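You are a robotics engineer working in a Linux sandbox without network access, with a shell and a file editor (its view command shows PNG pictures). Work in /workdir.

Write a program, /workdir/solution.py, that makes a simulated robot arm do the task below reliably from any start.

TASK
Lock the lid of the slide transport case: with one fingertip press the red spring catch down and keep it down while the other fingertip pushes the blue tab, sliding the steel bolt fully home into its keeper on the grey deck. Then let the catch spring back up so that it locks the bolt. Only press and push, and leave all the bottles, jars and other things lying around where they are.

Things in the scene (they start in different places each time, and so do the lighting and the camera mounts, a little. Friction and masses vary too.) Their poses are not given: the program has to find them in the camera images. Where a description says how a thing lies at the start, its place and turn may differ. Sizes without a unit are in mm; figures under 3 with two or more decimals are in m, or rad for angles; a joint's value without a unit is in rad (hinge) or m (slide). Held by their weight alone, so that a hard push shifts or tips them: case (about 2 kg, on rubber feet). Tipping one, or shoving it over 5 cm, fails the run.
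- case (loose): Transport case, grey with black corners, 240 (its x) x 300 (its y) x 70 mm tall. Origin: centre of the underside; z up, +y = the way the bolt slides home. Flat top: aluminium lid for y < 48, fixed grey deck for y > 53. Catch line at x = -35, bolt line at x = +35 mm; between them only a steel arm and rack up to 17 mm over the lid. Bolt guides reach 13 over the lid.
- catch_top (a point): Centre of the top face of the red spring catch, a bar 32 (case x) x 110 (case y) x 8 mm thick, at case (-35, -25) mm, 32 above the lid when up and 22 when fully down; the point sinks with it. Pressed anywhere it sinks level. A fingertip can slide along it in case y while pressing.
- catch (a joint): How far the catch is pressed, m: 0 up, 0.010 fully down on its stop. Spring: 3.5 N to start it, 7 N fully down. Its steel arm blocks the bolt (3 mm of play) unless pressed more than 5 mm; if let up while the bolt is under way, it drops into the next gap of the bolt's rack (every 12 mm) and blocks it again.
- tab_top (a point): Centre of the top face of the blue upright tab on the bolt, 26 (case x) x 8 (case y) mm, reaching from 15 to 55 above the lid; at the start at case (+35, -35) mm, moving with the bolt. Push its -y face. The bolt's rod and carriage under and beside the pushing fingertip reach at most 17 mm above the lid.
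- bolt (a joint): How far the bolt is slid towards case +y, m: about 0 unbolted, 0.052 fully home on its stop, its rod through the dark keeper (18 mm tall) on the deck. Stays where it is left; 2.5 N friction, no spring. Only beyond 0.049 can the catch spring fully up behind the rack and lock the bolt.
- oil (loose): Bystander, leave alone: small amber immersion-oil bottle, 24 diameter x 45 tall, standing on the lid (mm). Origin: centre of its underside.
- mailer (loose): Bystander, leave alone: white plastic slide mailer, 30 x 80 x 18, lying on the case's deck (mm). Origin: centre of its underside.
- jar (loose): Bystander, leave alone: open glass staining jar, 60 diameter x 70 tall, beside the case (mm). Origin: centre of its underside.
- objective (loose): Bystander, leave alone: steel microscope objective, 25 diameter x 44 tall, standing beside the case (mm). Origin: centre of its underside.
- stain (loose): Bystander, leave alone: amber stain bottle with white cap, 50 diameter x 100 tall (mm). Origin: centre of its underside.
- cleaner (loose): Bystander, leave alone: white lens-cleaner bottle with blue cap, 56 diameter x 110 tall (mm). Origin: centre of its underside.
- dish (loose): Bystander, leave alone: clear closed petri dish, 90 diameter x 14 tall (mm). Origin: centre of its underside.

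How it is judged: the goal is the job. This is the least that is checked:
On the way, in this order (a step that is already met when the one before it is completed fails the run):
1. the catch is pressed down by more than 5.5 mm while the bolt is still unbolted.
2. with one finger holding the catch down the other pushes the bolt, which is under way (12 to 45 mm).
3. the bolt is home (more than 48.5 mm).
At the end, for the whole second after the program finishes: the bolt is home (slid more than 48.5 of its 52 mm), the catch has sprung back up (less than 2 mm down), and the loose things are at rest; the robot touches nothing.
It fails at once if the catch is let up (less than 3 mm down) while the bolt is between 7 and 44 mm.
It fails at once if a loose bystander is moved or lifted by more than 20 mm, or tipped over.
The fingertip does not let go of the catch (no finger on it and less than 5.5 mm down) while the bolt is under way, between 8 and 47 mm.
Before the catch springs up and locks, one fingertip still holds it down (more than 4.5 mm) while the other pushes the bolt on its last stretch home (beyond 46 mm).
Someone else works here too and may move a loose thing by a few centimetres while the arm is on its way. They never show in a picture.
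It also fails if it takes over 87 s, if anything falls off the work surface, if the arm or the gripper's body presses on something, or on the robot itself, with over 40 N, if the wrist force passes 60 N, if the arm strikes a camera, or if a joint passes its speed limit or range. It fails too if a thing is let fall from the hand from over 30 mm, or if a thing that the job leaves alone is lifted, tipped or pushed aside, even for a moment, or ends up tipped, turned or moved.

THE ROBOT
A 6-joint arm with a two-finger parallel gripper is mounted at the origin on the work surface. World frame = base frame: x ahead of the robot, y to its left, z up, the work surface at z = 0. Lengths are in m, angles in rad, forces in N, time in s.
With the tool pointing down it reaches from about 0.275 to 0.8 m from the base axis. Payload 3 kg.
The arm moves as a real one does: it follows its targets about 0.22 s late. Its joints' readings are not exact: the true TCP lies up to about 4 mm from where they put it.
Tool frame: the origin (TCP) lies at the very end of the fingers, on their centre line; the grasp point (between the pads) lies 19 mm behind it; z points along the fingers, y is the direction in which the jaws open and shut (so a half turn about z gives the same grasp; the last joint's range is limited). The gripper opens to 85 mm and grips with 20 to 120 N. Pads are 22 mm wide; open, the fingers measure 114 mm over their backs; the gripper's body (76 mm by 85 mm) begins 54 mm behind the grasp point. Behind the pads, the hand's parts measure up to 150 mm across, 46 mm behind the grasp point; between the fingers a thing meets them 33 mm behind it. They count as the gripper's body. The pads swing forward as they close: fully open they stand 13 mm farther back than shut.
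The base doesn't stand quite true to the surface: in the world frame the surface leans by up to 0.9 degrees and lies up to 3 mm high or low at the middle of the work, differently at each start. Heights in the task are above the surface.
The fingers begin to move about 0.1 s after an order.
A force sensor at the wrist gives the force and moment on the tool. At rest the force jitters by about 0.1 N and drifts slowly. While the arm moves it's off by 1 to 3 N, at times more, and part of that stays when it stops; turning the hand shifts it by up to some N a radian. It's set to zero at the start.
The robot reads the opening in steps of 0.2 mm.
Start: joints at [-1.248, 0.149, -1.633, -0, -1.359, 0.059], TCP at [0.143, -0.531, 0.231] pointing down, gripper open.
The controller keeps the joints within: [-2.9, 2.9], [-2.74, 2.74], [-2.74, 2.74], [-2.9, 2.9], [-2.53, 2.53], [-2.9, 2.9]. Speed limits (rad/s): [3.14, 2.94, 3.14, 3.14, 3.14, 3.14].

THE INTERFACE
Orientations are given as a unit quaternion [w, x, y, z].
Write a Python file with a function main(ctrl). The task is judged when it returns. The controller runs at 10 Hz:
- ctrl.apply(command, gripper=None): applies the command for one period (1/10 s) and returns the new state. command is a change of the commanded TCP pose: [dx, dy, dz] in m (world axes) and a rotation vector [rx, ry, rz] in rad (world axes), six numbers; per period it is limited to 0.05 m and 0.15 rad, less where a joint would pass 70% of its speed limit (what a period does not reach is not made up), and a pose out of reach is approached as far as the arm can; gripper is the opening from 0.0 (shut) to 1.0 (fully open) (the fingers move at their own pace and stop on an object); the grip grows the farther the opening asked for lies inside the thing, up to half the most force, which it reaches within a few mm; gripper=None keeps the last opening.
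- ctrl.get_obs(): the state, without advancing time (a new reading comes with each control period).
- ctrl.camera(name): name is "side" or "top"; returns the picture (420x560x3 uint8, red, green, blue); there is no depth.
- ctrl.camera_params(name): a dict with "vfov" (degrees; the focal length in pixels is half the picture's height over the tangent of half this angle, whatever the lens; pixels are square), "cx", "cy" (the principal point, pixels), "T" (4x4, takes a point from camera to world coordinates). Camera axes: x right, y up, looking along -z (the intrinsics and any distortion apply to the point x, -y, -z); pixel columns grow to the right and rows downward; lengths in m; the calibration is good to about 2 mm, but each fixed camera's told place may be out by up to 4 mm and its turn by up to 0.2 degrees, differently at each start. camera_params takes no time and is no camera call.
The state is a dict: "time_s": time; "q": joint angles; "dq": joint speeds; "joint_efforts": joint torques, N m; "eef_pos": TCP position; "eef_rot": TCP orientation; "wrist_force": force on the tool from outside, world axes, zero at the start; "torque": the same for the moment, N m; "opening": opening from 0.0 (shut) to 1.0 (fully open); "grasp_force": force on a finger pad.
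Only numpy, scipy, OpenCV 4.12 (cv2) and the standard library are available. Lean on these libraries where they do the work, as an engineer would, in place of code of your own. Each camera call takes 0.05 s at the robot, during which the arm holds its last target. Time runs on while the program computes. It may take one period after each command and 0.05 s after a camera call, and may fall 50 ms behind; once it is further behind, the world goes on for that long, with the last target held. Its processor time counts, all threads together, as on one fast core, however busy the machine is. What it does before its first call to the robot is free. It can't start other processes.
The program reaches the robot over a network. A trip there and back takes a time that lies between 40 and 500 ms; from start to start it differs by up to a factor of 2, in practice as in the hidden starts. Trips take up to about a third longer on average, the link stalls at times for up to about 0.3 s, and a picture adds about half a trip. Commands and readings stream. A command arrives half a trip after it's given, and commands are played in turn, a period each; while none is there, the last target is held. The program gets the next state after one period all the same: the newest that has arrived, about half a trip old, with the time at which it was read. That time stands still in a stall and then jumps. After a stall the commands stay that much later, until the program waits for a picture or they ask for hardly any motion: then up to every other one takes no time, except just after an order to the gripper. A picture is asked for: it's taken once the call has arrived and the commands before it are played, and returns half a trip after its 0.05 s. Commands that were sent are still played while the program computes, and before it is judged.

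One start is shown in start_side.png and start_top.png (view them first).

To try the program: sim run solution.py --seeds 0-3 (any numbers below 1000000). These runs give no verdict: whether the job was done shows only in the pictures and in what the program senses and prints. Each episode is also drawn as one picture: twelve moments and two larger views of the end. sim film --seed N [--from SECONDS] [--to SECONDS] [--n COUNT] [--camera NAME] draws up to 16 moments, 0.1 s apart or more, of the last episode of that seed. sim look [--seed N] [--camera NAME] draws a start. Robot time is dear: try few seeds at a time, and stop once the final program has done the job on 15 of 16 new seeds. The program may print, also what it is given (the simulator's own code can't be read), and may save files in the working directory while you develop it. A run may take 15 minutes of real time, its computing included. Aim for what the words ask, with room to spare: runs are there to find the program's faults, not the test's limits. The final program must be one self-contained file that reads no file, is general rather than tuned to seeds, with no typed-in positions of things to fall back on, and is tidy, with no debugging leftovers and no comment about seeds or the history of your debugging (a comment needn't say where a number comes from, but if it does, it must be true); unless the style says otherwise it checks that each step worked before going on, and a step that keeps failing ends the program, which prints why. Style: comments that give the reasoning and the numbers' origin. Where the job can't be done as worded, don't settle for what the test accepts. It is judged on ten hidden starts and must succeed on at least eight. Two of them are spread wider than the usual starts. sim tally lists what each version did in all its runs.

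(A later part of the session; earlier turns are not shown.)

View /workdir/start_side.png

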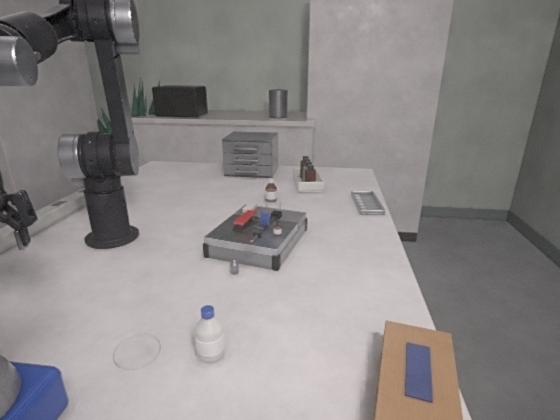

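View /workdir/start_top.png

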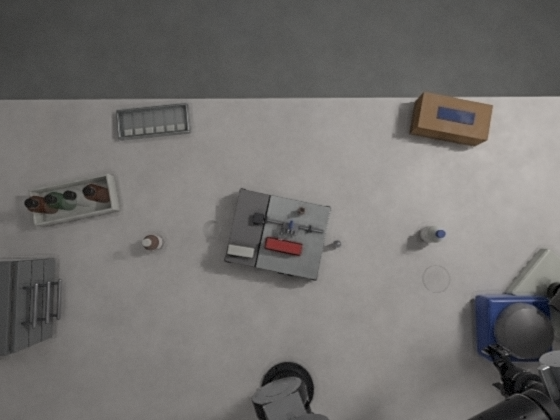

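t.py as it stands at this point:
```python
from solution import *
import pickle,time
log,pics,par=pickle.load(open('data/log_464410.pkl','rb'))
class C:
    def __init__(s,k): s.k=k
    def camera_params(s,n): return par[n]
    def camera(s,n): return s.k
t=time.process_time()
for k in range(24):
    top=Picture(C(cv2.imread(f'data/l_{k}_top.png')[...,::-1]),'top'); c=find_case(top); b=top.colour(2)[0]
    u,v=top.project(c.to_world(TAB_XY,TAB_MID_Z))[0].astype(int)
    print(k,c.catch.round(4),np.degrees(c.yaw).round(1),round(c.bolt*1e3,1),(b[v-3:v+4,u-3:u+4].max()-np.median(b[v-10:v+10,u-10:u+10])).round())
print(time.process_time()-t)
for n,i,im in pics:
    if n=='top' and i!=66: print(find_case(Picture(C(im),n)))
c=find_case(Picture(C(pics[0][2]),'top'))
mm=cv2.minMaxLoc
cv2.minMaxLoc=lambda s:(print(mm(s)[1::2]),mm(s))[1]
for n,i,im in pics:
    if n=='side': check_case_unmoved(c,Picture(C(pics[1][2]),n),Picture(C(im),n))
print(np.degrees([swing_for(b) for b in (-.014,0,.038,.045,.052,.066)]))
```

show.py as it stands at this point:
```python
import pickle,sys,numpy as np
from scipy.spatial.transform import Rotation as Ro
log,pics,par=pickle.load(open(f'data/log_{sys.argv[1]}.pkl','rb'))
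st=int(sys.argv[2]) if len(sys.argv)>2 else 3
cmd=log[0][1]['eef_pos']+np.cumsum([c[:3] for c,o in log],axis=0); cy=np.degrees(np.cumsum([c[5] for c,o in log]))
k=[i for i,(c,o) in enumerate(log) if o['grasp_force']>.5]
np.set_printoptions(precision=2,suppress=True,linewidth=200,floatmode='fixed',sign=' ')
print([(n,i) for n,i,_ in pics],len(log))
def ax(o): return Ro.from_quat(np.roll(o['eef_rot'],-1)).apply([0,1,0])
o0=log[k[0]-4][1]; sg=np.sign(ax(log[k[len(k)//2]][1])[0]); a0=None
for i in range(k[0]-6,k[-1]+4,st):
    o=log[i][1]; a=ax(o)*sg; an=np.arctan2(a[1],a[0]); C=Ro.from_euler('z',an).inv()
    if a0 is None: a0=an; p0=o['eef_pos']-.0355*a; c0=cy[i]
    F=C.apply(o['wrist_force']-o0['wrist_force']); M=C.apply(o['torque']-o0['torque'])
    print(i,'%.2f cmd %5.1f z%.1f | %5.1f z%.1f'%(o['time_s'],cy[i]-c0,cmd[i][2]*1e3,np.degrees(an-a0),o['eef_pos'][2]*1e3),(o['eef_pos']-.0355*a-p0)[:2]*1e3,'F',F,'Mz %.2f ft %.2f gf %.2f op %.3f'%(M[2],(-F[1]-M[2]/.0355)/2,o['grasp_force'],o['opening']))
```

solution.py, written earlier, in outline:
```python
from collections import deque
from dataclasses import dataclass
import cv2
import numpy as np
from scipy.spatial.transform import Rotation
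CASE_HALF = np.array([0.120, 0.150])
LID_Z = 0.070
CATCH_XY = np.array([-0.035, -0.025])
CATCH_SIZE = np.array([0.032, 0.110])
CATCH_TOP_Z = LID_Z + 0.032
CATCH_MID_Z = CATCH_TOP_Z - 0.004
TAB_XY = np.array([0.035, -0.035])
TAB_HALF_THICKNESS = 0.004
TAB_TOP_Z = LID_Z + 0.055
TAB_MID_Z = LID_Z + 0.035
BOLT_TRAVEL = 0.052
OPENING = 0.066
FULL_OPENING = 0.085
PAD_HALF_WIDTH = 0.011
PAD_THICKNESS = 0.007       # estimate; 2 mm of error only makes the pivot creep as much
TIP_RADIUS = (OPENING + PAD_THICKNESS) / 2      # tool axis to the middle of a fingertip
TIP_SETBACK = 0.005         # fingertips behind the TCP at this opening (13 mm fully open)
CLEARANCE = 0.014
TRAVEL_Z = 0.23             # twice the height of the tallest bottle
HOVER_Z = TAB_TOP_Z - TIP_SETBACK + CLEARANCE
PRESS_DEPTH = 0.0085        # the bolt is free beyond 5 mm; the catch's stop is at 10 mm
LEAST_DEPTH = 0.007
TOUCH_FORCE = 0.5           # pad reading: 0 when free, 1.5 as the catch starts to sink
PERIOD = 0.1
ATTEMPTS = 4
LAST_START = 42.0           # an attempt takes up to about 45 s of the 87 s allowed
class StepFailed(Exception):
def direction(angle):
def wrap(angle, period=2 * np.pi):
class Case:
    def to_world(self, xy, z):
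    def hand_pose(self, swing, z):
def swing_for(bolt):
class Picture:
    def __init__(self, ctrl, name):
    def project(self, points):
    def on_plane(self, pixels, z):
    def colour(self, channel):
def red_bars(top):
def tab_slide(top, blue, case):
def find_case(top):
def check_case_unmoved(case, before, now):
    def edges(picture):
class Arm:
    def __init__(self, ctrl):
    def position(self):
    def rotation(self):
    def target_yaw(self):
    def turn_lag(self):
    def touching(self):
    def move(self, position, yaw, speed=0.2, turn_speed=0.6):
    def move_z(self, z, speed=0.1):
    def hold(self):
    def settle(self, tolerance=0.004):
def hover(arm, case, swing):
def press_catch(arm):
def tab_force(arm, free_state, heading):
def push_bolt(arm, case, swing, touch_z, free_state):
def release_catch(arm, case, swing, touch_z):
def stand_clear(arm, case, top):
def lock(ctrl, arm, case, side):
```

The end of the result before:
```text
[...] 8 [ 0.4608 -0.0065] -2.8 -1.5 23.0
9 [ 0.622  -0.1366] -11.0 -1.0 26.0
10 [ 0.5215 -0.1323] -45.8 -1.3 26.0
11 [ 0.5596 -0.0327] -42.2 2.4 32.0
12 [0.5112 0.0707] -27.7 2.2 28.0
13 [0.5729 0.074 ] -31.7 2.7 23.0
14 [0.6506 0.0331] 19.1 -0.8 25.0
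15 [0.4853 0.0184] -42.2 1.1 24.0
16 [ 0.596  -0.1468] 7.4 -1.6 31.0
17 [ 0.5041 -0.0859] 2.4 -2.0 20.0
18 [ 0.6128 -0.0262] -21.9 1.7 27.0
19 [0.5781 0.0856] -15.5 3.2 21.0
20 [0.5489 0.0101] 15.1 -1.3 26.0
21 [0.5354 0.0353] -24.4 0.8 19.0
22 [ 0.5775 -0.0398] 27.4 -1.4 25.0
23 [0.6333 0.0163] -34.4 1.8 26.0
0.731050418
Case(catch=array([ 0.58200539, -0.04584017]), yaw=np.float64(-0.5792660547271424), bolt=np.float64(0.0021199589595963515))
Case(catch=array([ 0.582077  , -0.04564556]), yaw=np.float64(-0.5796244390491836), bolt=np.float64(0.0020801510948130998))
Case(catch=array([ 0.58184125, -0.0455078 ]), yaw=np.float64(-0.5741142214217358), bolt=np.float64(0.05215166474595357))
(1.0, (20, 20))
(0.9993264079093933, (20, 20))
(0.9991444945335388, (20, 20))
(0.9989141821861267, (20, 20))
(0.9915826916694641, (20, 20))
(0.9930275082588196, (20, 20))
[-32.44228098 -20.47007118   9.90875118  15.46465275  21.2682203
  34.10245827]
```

```bash
cd /workdir; sed -i '/^TAB_MID_Z/d; s/TAB_MID_Z/TAB_TOP_Z/' solution.py t.py; python3 t.py | head -24 | awk '{print $(NF-1)}' | xargs
cat solution.py logw.py > exp.py; sim run exp.py --seeds 1-4
cat > summ.py <<'E'
import pickle,sys,numpy as np
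from solution import *
class C:
    def __init__(s,k): s.k=k
    def camera_params(s,n): return par[n]
    def camera(s,n): return s.k
for key in sys.argv[1:]:
    log,pics,par=pickle.load(open(f'data/log_{key}.pkl','rb'))
    cs=[find_case(Picture(C(im),n)) for n,i,im in pics if n=='top']
    gf=np.array([o['grasp_force'] for c,o in log]); z=np.array([o['eef_pos'][2] for c,o in log])*1e3
    k=np.nonzero(gf>.5)[0]; i0=[i for n,i,_ in pics if n=='side'][-1]
    case=cs[-2]
    def sw(o):
        a=Rotation.from_quat(np.roll(o['eef_rot'],-1)).apply([0,1,0]); return np.degrees(wrap(np.arctan2(a[1],a[0])-case.yaw,np.pi))
    S=np.array([sw(o) for c,o in log]); i1=i0+S[i0:k[-1]].argmax(); d=z[k[0]]-z[i0:i1]
    print(key,'yaw %.0f'%np.degrees(case.yaw),case.catch.round(3),'touch %.1f release %.1f depth %.1f..%.1f swing max %.1f gfmax %.1f'%(z[k[0]],z[k[-1]+1],d.min(),d.max(),S[i1],gf.max()),'shift',[((b.catch-a.catch)*1e3).round(1).tolist()+[np.degrees(b.yaw-a.yaw).round(1).item()] for a,b in zip(cs,cs[1:])],'bolt',[round(float(c.bolt)*1e3,1) for c in cs])
E
```

```text
1.8 1.2 -0.6 -1.1 2.3 1.5 1.0 1.9 -1.1 1.2 -0.1 1.9 1.0 0.8 -0.0 0.9 1.6 -0.2 1.4 1.5 -0.7 -0.0 0.5 0.1
seed 1: ran (46.1 s)
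  peaks (forces smoothed over 0.04 s; joint_speed as a share of its limit): {'wrist_N': 35.86, 'joint_speed': 0.15}
  printed:
    Locked: the bolt is seen 52 mm in and the catch came back up.
    log 464670
seed 2: ran (46.76 s)
  peaks (forces smoothed over 0.04 s; joint_speed as a share of its limit): {'wrist_N': 22.79, 'joint_speed': 0.13}
  printed:
    Locked: the bolt is seen 51 mm in and the catch came back up.
    log 455413
seed 3: ran (52.53 s)
  peaks (forces smoothed over 0.04 s; joint_speed as a share of its limit): {'wrist_N': 39.27, 'joint_speed': 0.22}
  printed:
    Locked: the bolt is seen 51 mm in and the catch came back up.
    log 453264
seed 4: ran (49.96 s)
  peaks (forces smoothed over 0.04 s; joint_speed as a share of its limit): {'wrist_N': 37.53, 'joint_speed': 0.22}
  printed:
    Locked: the bolt is seen 52 mm in and the catch came back up.
    log 460832
seed 1 drawn, picture: /workdir/pics/film_9_1.png
seed 2 drawn, picture: /workdir/pics/film_9_2.png
seed 3 drawn, picture: /workdir/pics/film_9_3.png
seed 4 drawn, picture: /workdir/pics/film_9_4.png
4 run
```

```bash
cd /workdir; python3 summ.py 464670 455413 453264 460832; python3 show.py 464670 4;  python3 show.py 453264 4
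```

View /workdir/pics/film_9_1.png

```text
464670 yaw 43 [0.615 0.091] touch 94.5 release 98.5 depth 8.4..10.6 swing max 19.7 gfmax 22.1 shift [[-0.7, 0.4, 0.0]] bolt [1.1, 51.8]
455413 yaw -22 [ 0.575 -0.02 ] touch 94.1 release 95.1 depth 8.4..10.2 swing max 23.4 gfmax 15.8 shift [[0.0, -0.0, 0.0]] bolt [-0.5, 50.9]
453264 yaw -3 [ 0.528 -0.03 ] touch 92.0 release 92.8 depth 8.4..10.5 swing max 27.1 gfmax 24.7 shift [[-0.7, 1.3, -0.0]] bolt [-1.4, 50.7]
460832 yaw -7 [ 0.582 -0.074] touch 98.1 release 98.8 depth 8.4..10.2 swing max 27.1 gfmax 23.3 shift [[-0.4, 0.8, -0.4]] bolt [2.1, 51.6]
[('side', 0), ('top', 0), ('side', 65), ('side', 174), ('top', 414)] 414
146 16.45 cmd   0.0 z93.2 |   0.0 z97.3 [ 0.00  0.00] F [-0.10 -0.09 -0.11] Mz -0.01 ft 0.12 gf 0.00 op 0.777
150 16.83 cmd   0.0 z91.2 |   0.0 z95.4 [-0.01 -0.03] F [-0.14 -0.03 -0.38] Mz 0.00 ft -0.05 gf 0.00 op 0.777
154 17.24 cmd   0.0 z89.3 |   0.0 z93.8 [ 0.01 -0.01] F [-1.39  0.02  2.99] Mz -0.01 ft 0.15 gf 1.66 op 0.777
158 17.65 cmd   0.0 z87.3 |   0.0 z91.4 [-0.03 -0.02] F [-1.39  0.08  3.97] Mz 0.00 ft -0.07 gf 2.07 op 0.777
162 18.06 cmd   0.0 z85.4 |   0.0 z89.4 [-0.05 -0.03] F [-1.41  0.49  4.80] Mz -0.01 ft -0.04 gf 2.42 op 0.777
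166 18.43 cmd   0.0 z85.4 |   0.0 z87.6 [-0.05 -0.04] F [-1.99  0.19  5.46] Mz -0.02 ft 0.18 gf 2.73 op 0.777
170 18.77 cmd   0.0 z85.4 |   0.0 z86.3 [-0.07 -0.02] F [-1.86  0.41  5.88] Mz -0.02 ft 0.12 gf 2.96 op 0.777
174 19.94 cmd   0.4 z85.4 |   0.0 z86.1 [-0.08 -0.02] F [-2.04  0.16  5.81] Mz -0.02 ft 0.19 gf 2.98 op 0.777
178 20.34 cmd   2.0 z85.4 |   0.0 z86.1 [-0.08 -0.02] F [-2.01  0.20  5.89] Mz -0.01 ft -0.00 gf 2.98 op 0.777
182 20.73 cmd   3.6 z85.4 |   0.9 z86.1 [-0.07  0.14] F [-2.02 -3.17  5.96] Mz 0.08 ft 0.41 gf 2.89 op 0.777
186 21.15 cmd   5.2 z85.4 |   2.6 z86.1 [-0.00  0.42] F [-1.38 -2.19  5.20] Mz 0.05 ft 0.42 gf 2.91 op 0.777
190 21.56 cmd   6.8 z85.4 |   4.2 z86.1 [ 0.07  0.60] F [-1.39 -1.28  5.80] Mz 0.02 ft 0.36 gf 2.95 op 0.777
194 21.95 cmd   8.4 z85.4 |   5.8 z85.6 [ 0.10  0.70] F [-0.58 -1.11  5.90] Mz 0.01 ft 0.42 gf 3.08 op 0.777
198 22.36 cmd  10.0 z85.4 |   7.4 z85.4 [ 0.04  0.78] F [ 0.34 -1.12  6.12] Mz -0.01 ft 0.72 gf 3.11 op 0.777
202 22.69 cmd  11.6 z85.4 |   8.7 z85.2 [ 0.08  0.73] F [-0.70 -1.38  8.01] Mz -0.19 ft 3.33 gf 4.40 op 0.777
206 23.04 cmd  13.2 z85.4 |  10.1 z85.0 [ 0.05  0.64] F [ 0.05 -1.46  7.83] Mz -0.18 ft 3.24 gf 4.45 op 0.777
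210 23.53 cmd  14.8 z85.4 |  12.0 z84.5 [ 0.09  0.61] F [-0.53 -2.04  9.00] Mz -0.16 ft 3.30 gf 4.82 op 0.777
214 23.94 cmd  16.4 z85.4 |  13.7 z84.3 [ 0.11  0.57] F [-1.90 -1.68 14.66] Mz -0.21 ft 3.75 gf 8.15 op 0.777
218 24.31 cmd  18.0 z85.4 |  15.1 z84.3 [ 0.20  0.56] F [-3.50 -1.54 20.11] Mz -0.25 ft 4.32 gf 10.81 op 0.777
222 24.73 cmd  19.6 z85.4 |  16.8 z84.1 [ 0.27  0.59] F [-4.75 -0.45 26.61] Mz -0.31 ft 4.53 gf 14.07 op 0.777
226 25.14 cmd  21.2 z85.4 |  18.4 z83.9 [ 0.38  0.60] F [-6.39 -0.22 33.57] Mz -0.35 ft 5.04 gf 17.18 op 0.777
230 25.50 cmd  22.8 z85.4 |  19.9 z84.0 [ 0.48  0.59] F [-2.37 -2.16 29.12] Mz -0.25 ft 4.54 gf 16.06 op 0.777
234 25.90 cmd  24.4 z85.4 |  21.3 z84.0 [ 0.45  0.60] F [-0.81 -2.47 28.69] Mz -0.24 ft 4.65 gf 15.65 op 0.777
238 26.33 cmd  26.0 z85.4 |  23.0 z84.0 [ 0.48  0.59] F [-2.00 -2.44 29.30] Mz -0.23 ft 4.42 gf 15.89 op 0.777
242 26.73 cmd  27.6 z85.4 |  24.6 z84.0 [ 0.47  0.59] F [-1.12 -2.92 28.59] Mz -0.19 ft 4.13 gf 15.44 op 0.777
246 27.14 cmd  29.2 z85.4 |  26.3 z84.0 [ 0.50  0.62] F [-0.79 -3.14 28.27] Mz -0.18 ft 4.06 gf 15.33 op 0.777
250 27.52 cmd  30.8 z85.4 |  27.8 z84.0 [ 0.55  0.67] F [-0.93 -3.04 28.47] Mz -0.22 ft 4.55 gf 15.31 op 0.777
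254 27.94 cmd  32.4 z85.4 |  29.5 z84.1 [ 0.64  0.80] F [-0.06 -2.85 28.17] Mz -0.21 ft 4.42 gf 15.21 op 0.777
258 28.29 cmd  34.0 z85.4 |  30.9 z84.0 [ 0.73  0.85] F [-0.68 -2.77 29.03] Mz -0.23 ft 4.66 gf 15.58 op 0.777
262 28.68 cmd  35.6 z85.4 |  32.4 z84.1 [ 0.76  0.93] F [-0.06 -2.26 27.84] Mz -0.23 ft 4.32 gf 15.20 op 0.777
266 29.15 cmd  37.2 z85.4 |  34.3 z84.1 [ 0.84  1.01] F [-0.13 -2.05 28.38] Mz -0.24 ft 4.47 gf 15.47 op 0.777
270 29.52 cmd  38.8 z85.4 |  35.8 z84.1 [ 0.80  1.03] F [ 1.03 -2.94 27.31] Mz -0.25 ft 5.06 gf 14.88 op 0.777
274 29.95 cmd  40.4 z85.4 |  37.5 z84.1 [ 0.85  1.10] F [ 1.25 -3.20 27.08] Mz -0.26 ft 5.30 gf 14.80 op 0.777
278 30.34 cmd  42.0 z85.4 |  39.1 z84.1 [ 0.87  1.14] F [ 1.12 -2.98 27.15] Mz -0.26 ft 5.15 gf 14.81 op 0.777
282 30.75 cmd  43.6 z85.4 |  40.7 z84.1 [ 0.92  1.19] F [ 1.05 -2.60 27.00] Mz -0.26 ft 4.92 gf 14.75 op 0.777
286 31.15 cmd  45.2 z85.4 |  42.3 z84.1 [ 0.93  1.23] F [ 0.98 -2.63 26.97] Mz -0.27 ft 5.17 gf 14.76 op 0.777
290 31.55 cmd  46.8 z85.4 |  43.9 z84.1 [ 0.94  1.30] F [ 0.89 -2.76 27.24] Mz -0.28 ft 5.28 gf 14.79 op 0.777
294 31.96 cmd  47.2 z85.4 |  45.5 z84.1 [ 0.97  1.32] F [ 1.22 -2.51 27.05] Mz -0.26 ft 4.90 gf 14.74 op 0.777
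298 32.24 cmd  47.7 z85.4 |  46.7 z84.1 [ 0.95  1.34] F [ 0.98 -3.25 26.69] Mz -0.25 ft 5.08 gf 14.47 op 0.777
302 32.76 cmd  48.2 z85.4 |  47.3 z84.1 [ 0.97  1.36] F [ 1.06 -2.59 27.25] Mz -0.26 ft 4.99 gf 14.63 op 0.777
306 33.14 cmd  48.6 z85.4 |  47.7 z84.1 [ 0.99  1.35] F [ 0.77 -2.42 27.07] Mz -0.26 ft 4.86 gf 14.70 op 0.777
310 33.50 cmd  49.1 z85.4 |  48.2 z84.1 [ 0.96  1.39] F [ 1.38 -3.13 26.67] Mz -0.26 ft 5.23 gf 14.46 op 0.777
314 33.94 cmd  49.6 z85.4 |  48.7 z84.1 [ 0.97  1.36] F [ 1.35 -3.10 26.42] Mz -0.24 ft 4.96 gf 14.48 op 0.777
318 34.35 cmd  50.1 z85.4 |  49.2 z84.1 [ 0.99  1.38] F [ 1.00 -3.25 26.79] Mz -0.28 ft 5.61 gf 14.57 op 0.777
322 34.76 cmd  50.6 z85.4 |  49.7 z84.1 [ 1.02  1.42] F [ 0.80 -2.94 26.86] Mz -0.27 ft 5.33 gf 14.60 op 0.777
326 35.12 cmd  51.0 z85.4 |  50.1 z84.1 [ 1.04  1.41] F [ 0.69 -2.27 27.41] Mz -0.27 ft 4.95 gf 14.83 op 0.777
330 35.56 cmd  51.4 z85.4 |  50.5 z84.1 [ 1.10  1.39] F [ 2.19 -4.23 26.12] Mz -0.72 ft 12.31 gf 17.02 op 0.777
334 35.95 cmd  51.4 z85.4 |  50.9 z84.2 [ 1.44  1.35] F [ 1.14 -3.11 24.87] Mz -1.19 ft 18.38 gf 19.50 op 0.777
338 36.36 cmd  49.1 z85.4 |  51.1 z84.2 [ 1.48  1.30] F [ 3.32 -4.67 25.71] Mz -1.53 ft 23.94 gf 22.08 op 0.777
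342 36.70 cmd  47.4 z86.2 |  50.7 z84.2 [ 1.27  1.38] F [ 1.82 -5.89 25.57] Mz -0.62 ft 11.73 gf 17.14 op 0.777
346 37.12 cmd  47.4 z89.4 |  48.7 z84.2 [ 0.92  1.60] F [ -1.27 -16.08  22.29] Mz 0.57 ft 0.00 gf 11.43 op 0.777
350 37.55 cmd  47.4 z92.6 |  47.9 z84.3 [ 0.72  1.71] F [ -0.03 -18.21  21.04] Mz 0.69 ft -0.61 gf 10.69 op 0.777
354 37.92 cmd  47.4 z95.8 |  47.9 z84.4 [ 0.79  1.73] F [ -1.76 -16.58  17.15] Mz 0.61 ft -0.35 gf 8.75 op 0.777
358 38.32 cmd  47.4 z99.0 |  47.8 z84.9 [-1.71  1.52] F [ 4.50 -4.47  5.85] Mz 0.17 ft -0.17 gf 3.06 op 0.777
362 38.75 cmd  47.4 z102.2 |  47.8 z87.4 [-2.62  1.30] F [ 3.66 -3.19  5.20] Mz 0.12 ft -0.14 gf 2.61 op 0.777
366 38.92 cmd  47.4 z105.4 |  47.8 z89.0 [-2.69  1.30] F [ 3.36 -3.01  3.85] Mz 0.13 ft -0.28 gf 2.30 op 0.777
[('side', 0), ('top', 0), ('side', 57), ('side', 172), ('top', 477)] 477
144 16.35 cmd   0.0 z90.4 |   0.0 z95.1 [ 0.00  0.00] F [ 0.34 -0.03 -0.05] Mz 0.00 ft 0.01 gf 0.00 op 0.777
148 16.82 cmd   0.0 z88.6 |  -0.0 z92.7 [-0.01 -0.00] F [ 0.10 -0.27 -0.17] Mz -0.01 ft 0.26 gf 0.00 op 0.777
152 17.15 cmd   0.0 z86.6 |   0.0 z91.5 [ 0.10 -0.01] F [-1.62 -1.02  3.12] Mz 0.04 ft -0.10 gf 1.61 op 0.777
156 17.58 cmd   0.0 z84.8 |   0.0 z89.1 [ 0.07  0.01] F [-0.65 -0.02  3.95] Mz 0.00 ft -0.02 gf 2.03 op 0.777
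160 17.95 cmd   0.0 z82.9 |  -0.0 z87.3 [ 0.04  0.12] F [ 1.17 -2.39  4.64] Mz 0.09 ft -0.01 gf 2.34 op 0.777
164 18.38 cmd   0.0 z82.9 |  -0.0 z85.3 [ 0.09  0.13] F [ 1.68 -2.37  5.57] Mz 0.08 ft 0.00 gf 2.69 op 0.777
168 18.73 cmd   0.0 z82.9 |  -0.0 z83.9 [ 0.10  0.14] F [ 1.30 -1.98  5.72] Mz 0.07 ft -0.05 gf 2.94 op 0.777
172 19.91 cmd   0.4 z82.9 |  -0.0 z83.6 [ 0.12  0.13] F [ 1.20 -2.15  5.84] Mz 0.08 ft -0.05 gf 2.98 op 0.777
176 20.24 cmd   2.0 z82.9 |  -0.0 z83.6 [ 0.12  0.11] F [ 1.10 -2.11  5.80] Mz 0.07 ft 0.09 gf 2.98 op 0.777
180 20.66 cmd   3.6 z82.9 |   0.8 z83.6 [ 0.05  0.04] F [ 1.64  2.04  5.64] Mz -0.09 ft 0.27 gf 2.88 op 0.777
184 21.04 cmd   5.2 z82.9 |   2.2 z82.7 [-0.18  0.09] F [ 4.29  1.73  5.98] Mz -0.11 ft 0.62 gf 3.14 op 0.777
188 21.50 cmd   6.8 z82.9 |   4.0 z82.1 [-0.74  0.16] F [ 6.11  2.75  6.67] Mz -0.13 ft 0.41 gf 3.24 op 0.777
192 21.82 cmd   8.4 z82.9 |   5.2 z81.9 [-1.13  0.21] F [  7.41   2.90  10.77] Mz -0.15 ft 0.59 gf 5.25 op 0.777
196 22.27 cmd  10.0 z82.9 |   7.0 z81.8 [-1.34  0.23] F [  5.58   2.05  15.55] Mz -0.16 ft 1.19 gf 7.69 op 0.777
200 22.70 cmd  11.6 z82.9 |   8.7 z81.8 [-1.43  0.26] F [  2.78   0.47  18.30] Mz -0.10 ft 1.24 gf 9.02 op 0.777
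204 23.06 cmd  13.2 z82.9 |  10.0 z81.7 [-1.46  0.29] F [  1.92   0.25  18.80] Mz -0.09 ft 1.18 gf 9.46 op 0.777
208 23.48 cmd  14.8 z82.9 |  11.7 z81.7 [-1.45  0.30] F [ 0.63 -0.23 19.74] Mz -0.07 ft 1.03 gf 10.01 op 0.777
212 23.83 cmd  16.4 z82.9 |  13.1 z81.7 [-1.42  0.33] F [ 0.12 -0.35 20.50] Mz -0.07 ft 1.15 gf 10.27 op 0.777
216 24.30 cmd  18.0 z82.9 |  15.0 z81.7 [-1.36  0.34] F [-0.53 -0.81 20.93] Mz -0.08 ft 1.47 gf 10.50 op 0.777
220 24.68 cmd  19.6 z82.9 |  16.5 z81.7 [-1.29  0.38] F [ 0.05 -1.01 21.15] Mz -0.06 ft 1.42 gf 10.59 op 0.777
224 25.07 cmd  21.2 z82.9 |  18.0 z81.7 [-1.30  0.32] F [-0.95 -1.13 21.74] Mz -0.23 ft 3.83 gf 12.04 op 0.777
228 25.46 cmd  22.8 z82.9 |  19.5 z81.7 [-1.28  0.28] F [-1.70 -1.83 22.31] Mz -0.23 ft 4.17 gf 12.41 op 0.777
232 25.91 cmd  24.4 z82.9 |  21.3 z81.7 [-1.28  0.26] F [-1.69 -2.58 22.80] Mz -0.20 ft 4.06 gf 12.66 op 0.777
236 26.29 cmd  26.0 z82.9 |  22.9 z81.7 [-1.27  0.24] F [-1.95 -2.80 22.56] Mz -0.17 ft 3.81 gf 12.76 op 0.777
240 26.69 cmd  27.6 z82.9 |  24.5 z81.7 [-1.24  0.22] F [-1.93 -2.69 22.61] Mz -0.18 ft 3.88 gf 12.82 op 0.777
244 27.10 cmd  29.2 z82.9 |  26.1 z81.7 [-1.22  0.23] F [-2.00 -2.98 22.51] Mz -0.15 ft 3.57 gf 12.85 op 0.777
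248 27.43 cmd  30.8 z82.9 |  27.4 z81.8 [-1.19  0.22] F [-2.18 -3.21 22.25] Mz -0.15 ft 3.71 gf 12.79 op 0.777
252 27.86 cmd  32.4 z82.9 |  29.1 z81.8 [-1.14  0.24] F [-1.40 -3.29 22.18] Mz -0.18 ft 4.18 gf 12.66 op 0.777
256 28.20 cmd  34.0 z82.9 |  30.5 z81.8 [-1.06  0.25] F [-0.12 -3.26 21.08] Mz -0.17 ft 4.03 gf 12.38 op 0.777
260 28.70 cmd  35.6 z82.9 |  32.4 z81.8 [-0.99  0.29] F [ 0.99 -2.68 20.17] Mz -0.19 ft 3.98 gf 11.70 op 0.777
264 29.11 cmd  37.2 z82.9 |  34.1 z81.8 [-0.94  0.30] F [ 1.85 -3.06 20.06] Mz -0.18 ft 4.09 gf 11.20 op 0.777
268 29.49 cmd  38.8 z82.9 |  35.6 z81.8 [-0.90  0.32] F [ 1.68 -2.90 20.25] Mz -0.19 ft 4.07 gf 11.23 op 0.777
272 29.89 cmd  40.4 z82.9 |  37.2 z81.8 [-0.85  0.35] F [ 1.93 -3.59 20.38] Mz -0.20 ft 4.58 gf 11.25 op 0.777
276 30.29 cmd  42.0 z82.9 |  38.8 z81.8 [-0.81  0.37] F [ 0.69 -3.44 20.23] Mz -0.20 ft 4.53 gf 11.35 op 0.777
280 30.69 cmd  43.6 z82.9 |  40.4 z81.8 [-0.71  0.40] F [ 0.15 -3.09 20.94] Mz -0.21 ft 4.54 gf 11.48 op 0.777
284 31.07 cmd  45.2 z82.9 |  41.9 z81.8 [-0.62  0.40] F [ 0.03 -3.27 21.22] Mz -0.23 ft 4.86 gf 11.67 op 0.777
288 31.46 cmd  46.8 z82.9 |  43.4 z81.8 [-0.46  0.40] F [-0.69 -3.03 21.24] Mz -0.22 ft 4.67 gf 11.78 op 0.777
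292 31.90 cmd  48.4 z82.9 |  45.2 z81.8 [-0.26  0.43] F [-1.69 -2.79 21.29] Mz -0.23 ft 4.66 gf 11.92 op 0.777
296 32.27 cmd  49.2 z82.9 |  46.7 z81.8 [-0.10  0.47] F [-1.72 -2.75 21.65] Mz -0.22 ft 4.51 gf 12.01 op 0.777
300 32.65 cmd  49.4 z82.9 |  48.2 z81.8 [ 0.09  0.51] F [-3.16 -2.76 22.38] Mz -0.25 ft 4.91 gf 12.29 op 0.777
304 33.04 cmd  49.9 z82.9 |  48.9 z81.8 [ 0.17  0.50] F [-3.58 -2.43 22.65] Mz -0.26 ft 4.93 gf 12.37 op 0.777
308 33.50 cmd  50.4 z82.9 |  49.3 z81.8 [ 0.26  0.51] F [-3.57 -2.62 22.63] Mz -0.27 ft 5.07 gf 12.35 op 0.777
312 33.88 cmd  50.9 z82.9 |  49.8 z81.8 [ 0.33  0.52] F [-3.34 -2.27 22.27] Mz -0.25 ft 4.64 gf 12.36 op 0.777
316 34.30 cmd  51.4 z82.9 |  50.3 z81.8 [ 0.42  0.52] F [-2.89 -2.62 22.33] Mz -0.25 ft 4.79 gf 12.37 op 0.777
320 34.70 cmd  51.8 z82.9 |  50.8 z81.8 [ 0.47  0.53] F [-4.29 -2.04 22.82] Mz -0.29 ft 5.08 gf 12.60 op 0.777
324 35.00 cmd  52.3 z82.9 |  51.1 z81.8 [ 0.55  0.55] F [-3.98 -2.12 22.68] Mz -0.27 ft 4.83 gf 12.54 op 0.777
328 35.50 cmd  52.8 z82.9 |  51.7 z81.8 [ 0.65  0.56] F [-4.44 -2.21 22.88] Mz -0.27 ft 4.93 gf 12.60 op 0.777
332 35.88 cmd  53.3 z82.9 |  52.2 z81.8 [ 0.71  0.55] F [-3.96 -2.39 22.84] Mz -0.26 ft 4.90 gf 12.55 op 0.777
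336 36.29 cmd  53.8 z82.9 |  52.7 z81.8 [ 0.81  0.56] F [-5.81 -1.59 23.60] Mz -0.31 ft 5.10 gf 12.88 op 0.777
340 36.67 cmd  54.2 z82.9 |  53.1 z81.8 [ 0.90  0.57] F [-5.35 -1.62 23.50] Mz -0.30 ft 5.00 gf 12.82 op 0.777
344 36.95 cmd  54.7 z82.9 |  53.5 z81.8 [ 0.97  0.57] F [-4.50 -2.09 22.98] Mz -0.29 ft 5.09 gf 12.75 op 0.777
348 37.44 cmd  55.2 z82.9 |  54.0 z81.8 [ 1.10  0.58] F [-4.49 -2.22 23.32] Mz -0.27 ft 4.93 gf 12.77 op 0.777
352 37.89 cmd  55.7 z82.9 |  54.5 z81.8 [ 1.16  0.59] F [-6.17 -1.22 23.77] Mz -0.32 ft 5.12 gf 13.05 op 0.777
356 38.27 cmd  56.2 z82.9 |  55.0 z81.8 [ 1.24  0.59] F [-5.97 -1.72 23.63] Mz -0.30 ft 5.14 gf 13.00 op 0.777
360 38.69 cmd  56.6 z82.9 |  55.5 z81.8 [ 1.36  0.60] F [-5.47 -1.69 23.73] Mz -0.29 ft 4.89 gf 12.94 op 0.777
364 39.05 cmd  57.1 z82.9 |  55.9 z81.8 [ 1.44  0.61] F [-7.01 -0.99 24.35] Mz -0.33 ft 5.19 gf 13.26 op 0.777
368 39.48 cmd  57.6 z82.9 |  56.4 z81.8 [ 1.55  0.62] F [-6.77 -0.85 24.13] Mz -0.32 ft 4.99 gf 13.24 op 0.777
372 39.90 cmd  58.1 z82.9 |  56.9 z81.8 [ 1.63  0.61] F [-5.45 -1.45 26.58] Mz -0.30 ft 4.89 gf 14.15 op 0.777
376 40.26 cmd  58.6 z82.9 |  57.3 z81.7 [ 1.65  0.62] F [-5.92 -1.07 28.71] Mz -0.33 ft 5.22 gf 15.32 op 0.777
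380 40.69 cmd  59.0 z82.9 |  57.9 z81.7 [ 1.80  0.61] F [-5.75 -1.45 28.30] Mz -0.29 ft 4.77 gf 15.35 op 0.777
384 41.10 cmd  59.5 z82.9 |  58.4 z81.6 [ 1.75  0.62] F [-5.11 -1.70 33.06] Mz -0.34 ft 5.58 gf 17.28 op 0.777
388 41.51 cmd  60.0 z82.9 |  58.8 z81.6 [ 1.80  0.64] F [-7.03 -0.73 33.41] Mz -0.38 ft 5.74 gf 17.82 op 0.777
392 41.90 cmd  60.5 z82.9 |  59.3 z81.5 [ 1.78  0.64] F [-6.73 -0.90 38.48] Mz -0.39 ft 5.98 gf 19.89 op 0.777
396 42.30 cmd  61.0 z82.9 |  59.8 z81.6 [ 1.86  0.62] F [-2.34 -3.34 31.21] Mz -0.39 ft 7.10 gf 18.08 op 0.777
400 42.64 cmd  61.3 z82.9 |  60.1 z81.6 [ 1.97  0.53] F [-1.88 -3.56 29.57] Mz -0.93 ft 14.85 gf 20.55 op 0.777
404 43.08 cmd  61.3 z82.9 |  60.5 z81.7 [ 2.13  0.26] F [ 0.22 -6.48 28.08] Mz -1.39 ft 22.86 gf 23.38 op 0.777
408 43.45 cmd  59.0 z82.9 |  60.8 z81.7 [ 2.26  0.04] F [  1.62 -11.82  26.49] Mz -1.30 ft 24.28 gf 23.44 op 0.777
412 43.87 cmd  57.3 z83.7 |  60.4 z81.7 [ 2.18  0.17] F [  0.68 -12.51  26.67] Mz -0.57 ft 14.34 gf 19.75 op 0.777
416 44.23 cmd  57.3 z86.9 |  58.8 z81.7 [ 1.82  1.04] F [ -0.90 -16.55  27.71] Mz 0.57 ft 0.25 gf 13.97 op 0.777
420 44.61 cmd  57.3 z90.1 |  57.7 z81.7 [ 1.54  1.68] F [ -0.87 -15.18  28.03] Mz 0.57 ft -0.37 gf 14.05 op 0.777
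424 45.08 cmd  57.3 z93.3 |  57.5 z82.3 [ 1.15  2.05] F [ 4.11 -4.88  6.22] Mz 0.18 ft -0.08 gf 3.11 op 0.777
428 45.50 cmd  57.3 z96.5 |  57.5 z84.6 [ 0.01  2.10] F [ 4.98 -1.41  5.65] Mz 0.04 ft 0.12 gf 2.72 op 0.777
432 45.89 cmd  57.3 z99.7 |  57.5 z87.6 [-2.32  2.09] F [ 3.58 -1.36  4.53] Mz 0.02 ft 0.36 gf 2.10 op 0.777
436 46.26 cmd  57.3 z121.1 |  57.4 z96.1 [-0.94  2.18] F [ 0.02  0.18  0.01] Mz -0.01 ft 0.02 gf 0.00 op 0.777
```

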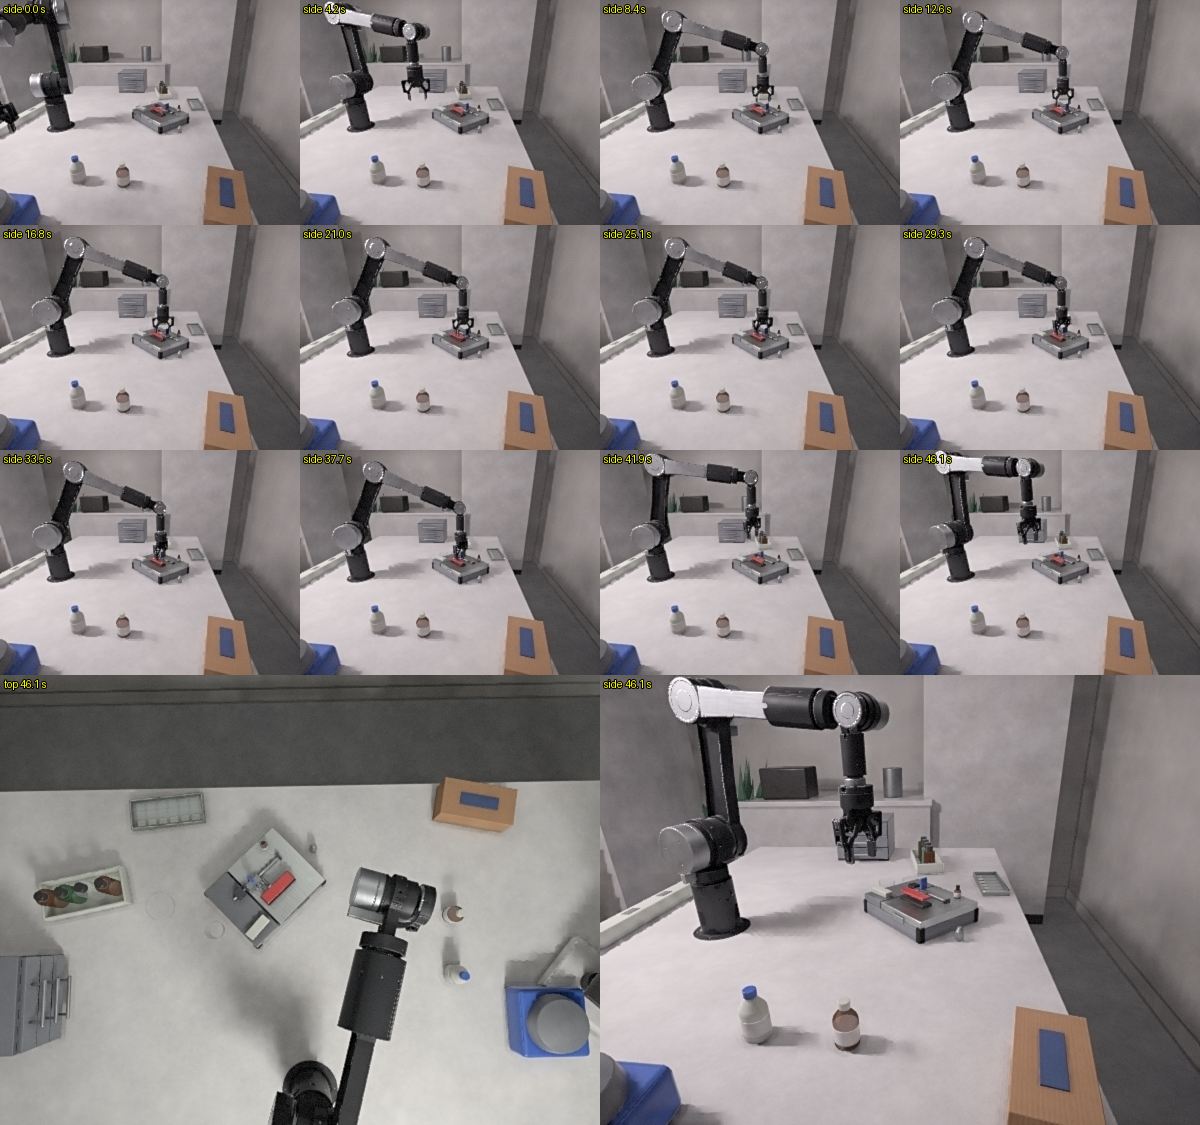

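```bash
cd /workdir; cat > kin.py <<'E'
import pickle,numpy as np,glob
from scipy.spatial.transform import Rotation as Ro
from scipy.optimize import least_squares
np.set_printoptions(precision=2,suppress=True,linewidth=200,floatmode='fixed',sign=' ')
L=[o for f in glob.glob('data/log*') for c,o in pickle.load(open(f,'rb'))[0]][::3]
Q=np.array([o['q'] for o in L]);P=np.array([o['eef_pos'] for o in L]);RR=Ro.from_quat([np.roll(o['eef_rot'],-1) for o in L])
def fk(q,x,sg):
    q=np.atleast_2d(q); R=Ro.identity(len(q)); p=np.zeros((len(q),3))
    for i,a in enumerate('zyyzyz'):
        R=R*Ro.from_euler(a,sg[i]*q[:,i]); p=p+R.apply(x[3*i:3*i+3])
    return p,R
import itertools
best=min(((np.std((fk(Q,np.zeros(18),(1,1)+s)[1].inv()*RR).as_matrix(),axis=0).sum(),(1,1)+s) for s in itertools.product((1,-1),repeat=4)))
sg=best[1]; R0=(fk(Q,np.zeros(18),sg)[1].inv()*RR).mean(); print(best)
r=least_squares(lambda x:np.r_[(fk(Q,x,sg)[0]-P).ravel(),1e-3*x],np.zeros(18)); X=r.x; print(X.reshape(6,3)*1e3,np.abs(r.fun[:-18]).max())
for key,a,b in (('464410',150,335),('464670',165,345),('453264',165,410)):
    log=pickle.load(open(f'data/log_{key}.pkl','rb'))[0]
    p=log[0][1]['eef_pos']+np.cumsum([c[:3] for c,o in log],axis=0); R=Ro.from_quat(np.roll(log[0][1]['eef_rot'],-1)); Rs=[]
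    for c,o in log: R=Ro.from_rotvec(c[3:])*R; Rs.append(R)
    print(key)
    for i in range(a,b,8):
        o=log[i][1]; j=i-7
        def f(q):
            pp,R=fk(q,X,sg); return np.r_[pp[0]-p[j],(R*R0*Rs[j].inv()).as_rotvec()[0]]
        qc=least_squares(f,o['q']).x
        print(i,'dq',(o['q']-log[a][1]['q'])[:5]*1e3,'err',(qc-o['q'])*1e3,'tau',o['joint_efforts'][:5],'Fz %.1f'%o['wrist_force'][2])
E
python3 kin.py
```

```text
(np.float64(8.355496446516926e-16), (1, 1, -1, 1, -1, 1))
[[  0.01   6.01 282.84]
 [ -0.00   6.01 376.83]
 [ -0.14   6.01 252.15]
 [  0.14 -25.19 252.15]
 [  0.01 -25.19 159.21]
 [ -0.00  -0.00 159.21]] 1.4385595262789153e-06
464410
150 dq [ 0.00  0.00  0.00  0.00  0.00] err [ 0.64  1.13  0.23  0.05 -0.05  0.82] tau [12.04 -6.09  5.96 -0.06  2.81] Fz 5.1
158 dq [-0.03  1.70 -0.92  0.03  2.60] err [ 0.68  1.21  0.14  0.02  0.15  0.82] tau [12.01 -6.03  5.77 -0.02  2.84] Fz 5.8
166 dq [ 0.52  1.69 -0.87 -0.06  3.51] err [ 0.32  1.73  0.76  0.11 -0.92  6.01] tau [11.27 -1.72  9.85 -0.05  2.18] Fz 6.2
174 dq [ 2.09  5.74 -0.71 -0.08  6.58] err [ 0.40  1.71  5.83  0.13 -5.20  2.87] tau [11.60 -1.48 21.95  0.06 -0.08] Fz 11.2
182 dq [ 3.58  8.39  2.89 -0.07  6.18] err [ 0.71  2.35  7.61  0.12 -6.89 -4.35] tau [11.72 -2.12 23.53  0.03 -1.16] Fz 12.2
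190 dq [ 5.48 11.68  7.44 -0.06  5.48] err [ 0.75  1.95  8.42  0.11 -8.66 -4.31] tau [11.76 -3.97 25.39  0.15 -2.17] Fz 9.4
198 dq [ 7.50 14.82 12.08 -0.02  3.61] err [ 0.80  1.52  8.92  0.06 -9.20 -4.85] tau [11.74 -5.65 26.41  0.09 -2.51] Fz 6.1
206 dq [ 9.28 17.55 16.72 -0.03  0.18] err [ 1.22  1.38  9.16  0.08 -8.07 -8.59] tau [12.28 -7.20 29.48  0.32 -2.64] Fz 3.5
214 dq [11.58 20.35 27.57 -0.03 -9.94] err [ 1.24  1.11  2.89  0.08  0.00 -6.24] tau [12.72 -8.80 31.66  1.20 -0.72] Fz 3.2
222 dq [ 14.10  23.45  32.09  -0.06 -10.47] err [ 1.16  1.40  2.08  0.11  0.20 -5.60] tau [12.60 -7.78 30.91  1.39 -0.81] Fz 4.4
230 dq [ 16.57  26.58  35.95  -0.06 -10.42] err [ 1.23  1.73  1.49  0.11  0.35 -6.73] tau [12.57 -6.77 29.73  1.37 -0.67] Fz 6.2
238 dq [ 18.91  29.46  39.35  -0.06 -10.39] err [  1.52   2.09   1.11   0.10   0.55 -10.60] tau [12.65 -5.90 28.46  1.44 -0.58] Fz 8.2
246 dq [ 21.49  32.45  42.81  -0.12 -10.29] err [  1.67   2.03   0.42   0.16   0.61 -10.12] tau [13.07 -5.68 27.38  1.50 -0.52] Fz 7.8
254 dq [ 24.30  35.36  45.90  -0.15 -10.18] err [ 1.68  1.77 -0.14  0.19  0.61 -6.30] tau [13.50 -5.80 26.71  1.55 -0.49] Fz 7.4
262 dq [ 26.87  37.62  48.26  -0.15 -10.19] err [ 1.99  1.78 -0.21  0.19  0.61 -9.06] tau [13.72 -5.93 26.51  1.54 -0.51] Fz 7.2
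270 dq [ 29.83  39.75  50.52  -0.16 -10.16] err [ 1.99  1.59 -0.42  0.21  0.47 -7.36] tau [13.89 -6.11 26.52  1.50 -0.57] Fz 6.9
278 dq [ 32.60  41.37  52.26  -0.16 -10.21] err [ 2.04  1.46 -0.48  0.21  0.32 -6.94] tau [14.00 -6.37 26.54  1.56 -0.77] Fz 6.7
286 dq [ 34.30  42.21  53.12  -0.15 -10.16] err [ 1.87  1.33 -0.56  0.20  0.20 -3.76] tau [14.03 -6.41 26.61  1.53 -0.88] Fz 6.8
294 dq [ 35.88  42.90  53.90  -0.16 -10.18] err [ 1.83  1.22 -0.61  0.20  0.07 -2.67] tau [14.04 -6.44 26.67  1.54 -0.99] Fz 6.7
302 dq [ 37.45  43.42  54.61  -0.16 -10.17] err [ 1.81  1.21 -0.64  0.21 -0.10 -2.38] tau [14.08 -6.58 26.71  1.57 -1.11] Fz 6.5
310 dq [ 38.92  43.90  55.20  -0.17 -10.15] err [ 1.90  1.15 -0.64  0.22 -0.29 -3.23] tau [14.10 -6.67 26.79  1.58 -1.14] Fz 6.3
318 dq [ 40.45  44.30  55.71  -0.14 -10.15] err [ 1.93  1.11 -0.64  0.19 -0.45 -3.74] tau [14.20 -6.70 26.88  1.59 -1.31] Fz 6.1
326 dq [ 42.06  44.65  56.19  -0.15 -10.16] err [ 1.89  1.04 -0.68  0.20 -0.58 -2.90] tau [14.13 -6.79 26.87  1.63 -1.40] Fz 6.2
334 dq [ 41.94  44.93  56.63  -0.33 -10.18] err [ 3.60  0.99 -0.78  0.38 -0.69  1.80] tau [18.71 -6.77 26.88  1.66 -1.53] Fz 6.1
464670
165 dq [ 0.00  0.00  0.00  0.00  0.00] err [-0.10  0.68 -0.31  1.66  1.14 -0.44] tau [14.76 -9.99  6.58 -0.39  3.15] Fz 5.7
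173 dq [ 0.01  2.00 -1.24 -0.03  3.16] err [-0.11  0.73 -0.32  1.68  1.28 -0.44] tau [14.78 -9.87  6.48 -0.41  3.22] Fz 6.0
181 dq [ 0.77  2.02 -1.22 -0.14  3.18] err [-0.48  0.68 -0.39  1.79  1.27  2.09] tau [ 13.98 -10.34   6.14  -0.36   3.21] Fz 6.1
189 dq [ 4.35  2.03 -1.21 -0.10  3.21] err [-0.97  0.20 -1.05  1.76  1.43  0.78] tau [ 12.79 -12.84   4.31  -0.41   3.40] Fz 6.0
197 dq [ 7.68  2.04 -2.64 -0.08  4.80] err [-1.21 -0.53 -0.65  1.74  0.15  1.27] tau [ 12.34 -16.53   5.25  -0.41   2.75] Fz 6.3
205 dq [10.29  2.03 -3.67 -0.11  5.20] err [-0.75 -1.50 -1.02  1.77  0.16 -3.18] tau [ 13.00 -21.03   4.49  -0.39   2.74] Fz 8.4
213 dq [13.36  1.95 -5.08 -0.12  5.94] err [-0.78 -2.65 -1.36  1.78 -0.06  1.20] tau [ 13.38 -27.59   3.07  -0.39   2.63] Fz 13.8
221 dq [16.11  1.82 -5.82 -0.21  5.74] err [-0.52 -4.02 -2.74  1.88  0.77 -1.24] tau [ 13.60 -34.53  -0.04  -0.36   2.99] Fz 24.6
229 dq [18.87  1.65 -6.57 -0.29  5.57] err [-0.32 -5.59 -4.47  1.96  1.67 -3.09] tau [ 13.83 -41.62  -3.09  -0.32   3.50] Fz 37.0
237 dq [21.48 -0.45 -9.29 -0.27  6.27] err [-0.01 -5.48 -4.56  1.94  1.80 -6.51] tau [ 14.02 -40.39  -3.39  -0.35   3.72] Fz 28.8
245 dq [ 24.58  -2.85 -12.73  -0.30   7.56] err [-0.25 -5.30 -4.26  1.97  1.43 -2.15] tau [ 14.12 -40.19  -3.34  -0.30   3.56] Fz 29.8
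253 dq [ 27.27  -5.13 -15.87  -0.27   8.90] err [-0.16 -5.48 -4.60  1.94  1.10 -5.93] tau [ 13.78 -40.56  -3.87  -0.22   3.21] Fz 28.5
261 dq [ 30.20  -7.92 -19.77  -0.26  10.49] err [-0.36 -5.37 -4.49  1.94  0.63 -4.38] tau [ 13.58 -40.55  -3.93  -0.21   3.20] Fz 27.9
269 dq [ 32.93 -10.87 -23.94  -0.28  12.24] err [-0.47 -5.32 -4.42  1.96  0.07 -3.84] tau [ 13.31 -40.29  -3.90  -0.17   2.96] Fz 27.9
277 dq [ 35.58 -14.03 -28.40  -0.27  13.93] err [-0.57 -5.27 -4.33  1.94 -0.35 -2.72] tau [ 13.12 -40.23  -3.95  -0.20   2.82] Fz 28.5
285 dq [ 37.91 -17.08 -32.69  -0.27  15.32] err [-0.45 -5.52 -4.69  1.94 -0.40 -6.59] tau [ 13.03 -40.60  -4.18  -0.16   2.81] Fz 27.2
293 dq [ 40.48 -20.88 -38.00  -0.28  17.14] err [-0.68 -5.22 -4.30  1.96 -0.81 -2.04] tau [ 12.84 -40.67  -4.37  -0.09   2.44] Fz 27.1
301 dq [ 41.95 -23.27 -41.33  -0.27  18.34] err [-0.74 -5.10 -4.17  1.95 -1.09 -1.37] tau [ 12.82 -40.38  -4.17  -0.11   2.45] Fz 27.5
309 dq [ 42.53 -24.20 -42.68  -0.28  18.69] err [-0.66 -5.29 -4.38  1.95 -0.99 -3.22] tau [ 12.78 -40.44  -4.25  -0.14   2.54] Fz 26.8
317 dq [ 43.24 -25.46 -44.38  -0.26  19.37] err [-0.72 -5.17 -4.27  1.94 -1.21 -2.26] tau [ 12.78 -40.30  -4.23  -0.11   2.41] Fz 27.3
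325 dq [ 43.87 -26.52 -45.93  -0.28  19.80] err [-0.71 -5.25 -4.32  1.96 -1.18 -2.69] tau [ 12.76 -40.45  -4.34  -0.07   2.44] Fz 26.9
333 dq [ 44.19 -27.56 -47.29  -0.20  21.31] err [-0.40 -5.38 -4.59  1.88 -2.23 -4.61] tau [ 13.61 -41.46  -5.39  -0.03   1.86] Fz 25.6
341 dq [ 44.17 -28.06 -48.00  -0.24  22.04] err [ -0.14  -5.31  -4.50   1.92  -2.78 -10.36] tau [ 12.46 -35.86  -1.59  -0.03   1.39] Fz 25.7
453264
165 dq [ 0.00  0.00  0.00  0.00  0.00] err [ 0.05  0.68 -1.41  1.06  2.49 -0.32] tau [10.43 -3.27  4.97  3.59  2.52] Fz 5.4
173 dq [ 0.03  1.69 -0.80  0.01  2.46] err [ 0.01  0.18 -1.21  1.05  1.82 -0.32] tau [10.52 -3.27  4.88  3.63  2.52] Fz 5.8
181 dq [ 0.27  1.66 -0.74  0.91  3.33] err [ 0.91  1.15 -0.09  0.15  0.70 -0.90] tau [ 11.91   2.12   8.31   2.92   1.86] Fz 6.0
189 dq [ 3.76  4.64 -0.67  0.81  5.23] err [ 0.50  0.51  2.80  0.25 -1.81  0.15] tau [12.21 -1.77 15.28  2.90  0.70] Fz 6.9
197 dq [ 6.81  5.58  0.14  0.80  5.55] err [ 0.63  1.68  4.65  0.26 -2.69 -2.03] tau [ 12.24   2.63  19.18   2.90   0.17] Fz 16.1
205 dq [ 9.81  7.06  1.93  0.82  5.35] err [ 0.88  2.08  5.24  0.24 -2.99 -5.75] tau [12.25  3.40 20.01  2.88 -0.08] Fz 19.0
213 dq [ 13.05   8.55   3.76   0.81   5.26] err [ 0.99  2.23  5.49  0.25 -3.34 -7.63] tau [12.30  3.69 20.30  2.87 -0.26] Fz 20.7
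221 dq [ 16.71   9.96   5.60   0.79   5.27] err [ 0.73  2.22  5.42  0.27 -3.72 -3.26] tau [12.33  3.83 20.40  2.85 -0.49] Fz 20.9
229 dq [ 19.87  11.02   6.90   0.82   5.20] err [ 1.02  2.32  5.59  0.24 -3.96 -3.25] tau [13.03  4.12 20.73  2.83 -0.61] Fz 22.1
237 dq [ 23.10  11.81   7.91   0.74   5.13] err [ 1.30  2.44  5.73  0.32 -4.14 -5.36] tau [13.41  4.20 20.86  2.76 -0.67] Fz 22.6
245 dq [ 26.63  12.43   8.73   0.77   5.16] err [ 1.31  2.47  5.74  0.30 -4.35 -4.15] tau [13.56  4.24 20.79  2.74 -0.76] Fz 22.3
253 dq [ 30.08  12.87   9.30   0.70   5.21] err [ 1.44  2.43  5.68  0.36 -4.51 -5.32] tau [13.75  3.98 20.46  2.79 -0.80] Fz 21.6
261 dq [ 33.68  13.11   9.77   0.73   5.34] err [ 1.44  2.35  5.42  0.33 -4.68 -4.80] tau [13.82  3.48 19.89  2.77 -0.81] Fz 20.3
269 dq [ 37.23  13.12   9.77   0.71   5.38] err [ 1.50  2.24  5.29  0.36 -4.70 -5.41] tau [13.83  2.79 19.43  2.80 -0.75] Fz 20.1
277 dq [ 40.94  13.11   9.75   0.67   5.31] err [ 1.40  1.91  4.86  0.40 -4.54 -4.36] tau [13.91  0.84 18.10  2.78 -0.67] Fz 20.3
285 dq [ 44.36  13.11   9.76   0.69   5.30] err [ 1.58  1.30  4.08  0.37 -4.36 -6.02] tau [13.93 -2.09 16.21  2.71 -0.54] Fz 21.1
293 dq [ 47.99  13.10   9.76   0.70   5.26] err [ 1.55  0.46  3.00  0.36 -4.09 -5.49] tau [13.93 -6.35 13.43  2.78 -0.36] Fz 21.5
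301 dq [ 51.46  13.12   9.71   0.69   5.15] err [ 1.64 -0.66  1.65  0.38 -3.70 -7.04] tau [ 13.97 -11.24  10.23   2.79  -0.18] Fz 22.4
309 dq [ 52.23  13.12   9.71   0.72   5.14] err [ 1.40 -0.85  1.42  0.34 -3.63 -3.27] tau [ 13.98 -12.42   9.37   2.82  -0.09] Fz 22.6
317 dq [ 53.32  13.10   9.70   0.69   5.16] err [ 1.37 -1.22  0.94  0.38 -3.55 -2.30] tau [ 14.04 -14.42   8.11   2.78  -0.04] Fz 22.2
325 dq [ 54.38  13.11   9.70   0.66   5.05] err [ 1.36 -1.64  0.42  0.40 -3.34 -2.40] tau [ 14.07 -16.38   6.76   2.77   0.04] Fz 22.7
333 dq [ 55.26  13.11   9.73   0.67   5.13] err [ 1.55 -2.08 -0.16  0.39 -3.30 -4.48] tau [ 14.07 -18.15   5.66   2.77   0.15] Fz 22.7
341 dq [ 56.41  13.09   9.70   0.68   5.01] err [ 1.44 -2.51 -0.71  0.39 -3.06 -3.13] tau [ 14.09 -20.49   4.11   2.78   0.25] Fz 23.3
349 dq [ 57.34  13.10   9.71   0.70   5.10] err [ 1.56 -3.00 -1.33  0.36 -3.02 -4.53] tau [ 14.11 -22.54   2.78   2.82   0.29] Fz 23.3
357 dq [ 58.34  13.11   9.70   0.70   5.02] err [ 1.60 -3.51 -1.95  0.36 -2.81 -4.64] tau [ 14.19 -24.95   1.23   2.84   0.37] Fz 23.5
365 dq [ 59.35  13.07   9.71   0.69   5.05] err [ 1.63 -3.99 -2.62  0.38 -2.70 -4.83] tau [ 14.24 -27.40  -0.39   2.81   0.44] Fz 23.6
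373 dq [ 60.48  13.03   9.42   0.67   5.05] err [ 1.53 -4.48 -3.01  0.39 -2.55 -3.74] tau [ 14.21 -30.07  -1.36   2.72   0.58] Fz 28.5
381 dq [ 61.43  13.06   9.41   0.65   5.01] err [ 1.61 -5.08 -3.71  0.42 -2.37 -3.98] tau [ 14.26 -32.71  -3.07   2.82   0.62] Fz 28.3
389 dq [ 62.37  13.01   9.10   0.59   4.92] err [ 1.69 -5.61 -4.14  0.47 -2.12 -5.77] tau [ 14.24 -35.23  -3.85   2.82   0.71] Fz 33.2
397 dq [ 63.28  12.48   8.40   0.62   5.19] err [ 1.79 -5.69 -4.20  0.44 -2.24 -6.11] tau [ 14.53 -34.63  -3.87   2.81   0.90] Fz 31.1
405 dq [ 63.40  12.42   8.44   0.64   5.36] err [ 2.69 -6.25 -5.03  0.42 -2.24 -8.39] tau [ 16.87 -38.28  -6.09   2.81   0.93] Fz 28.2
```

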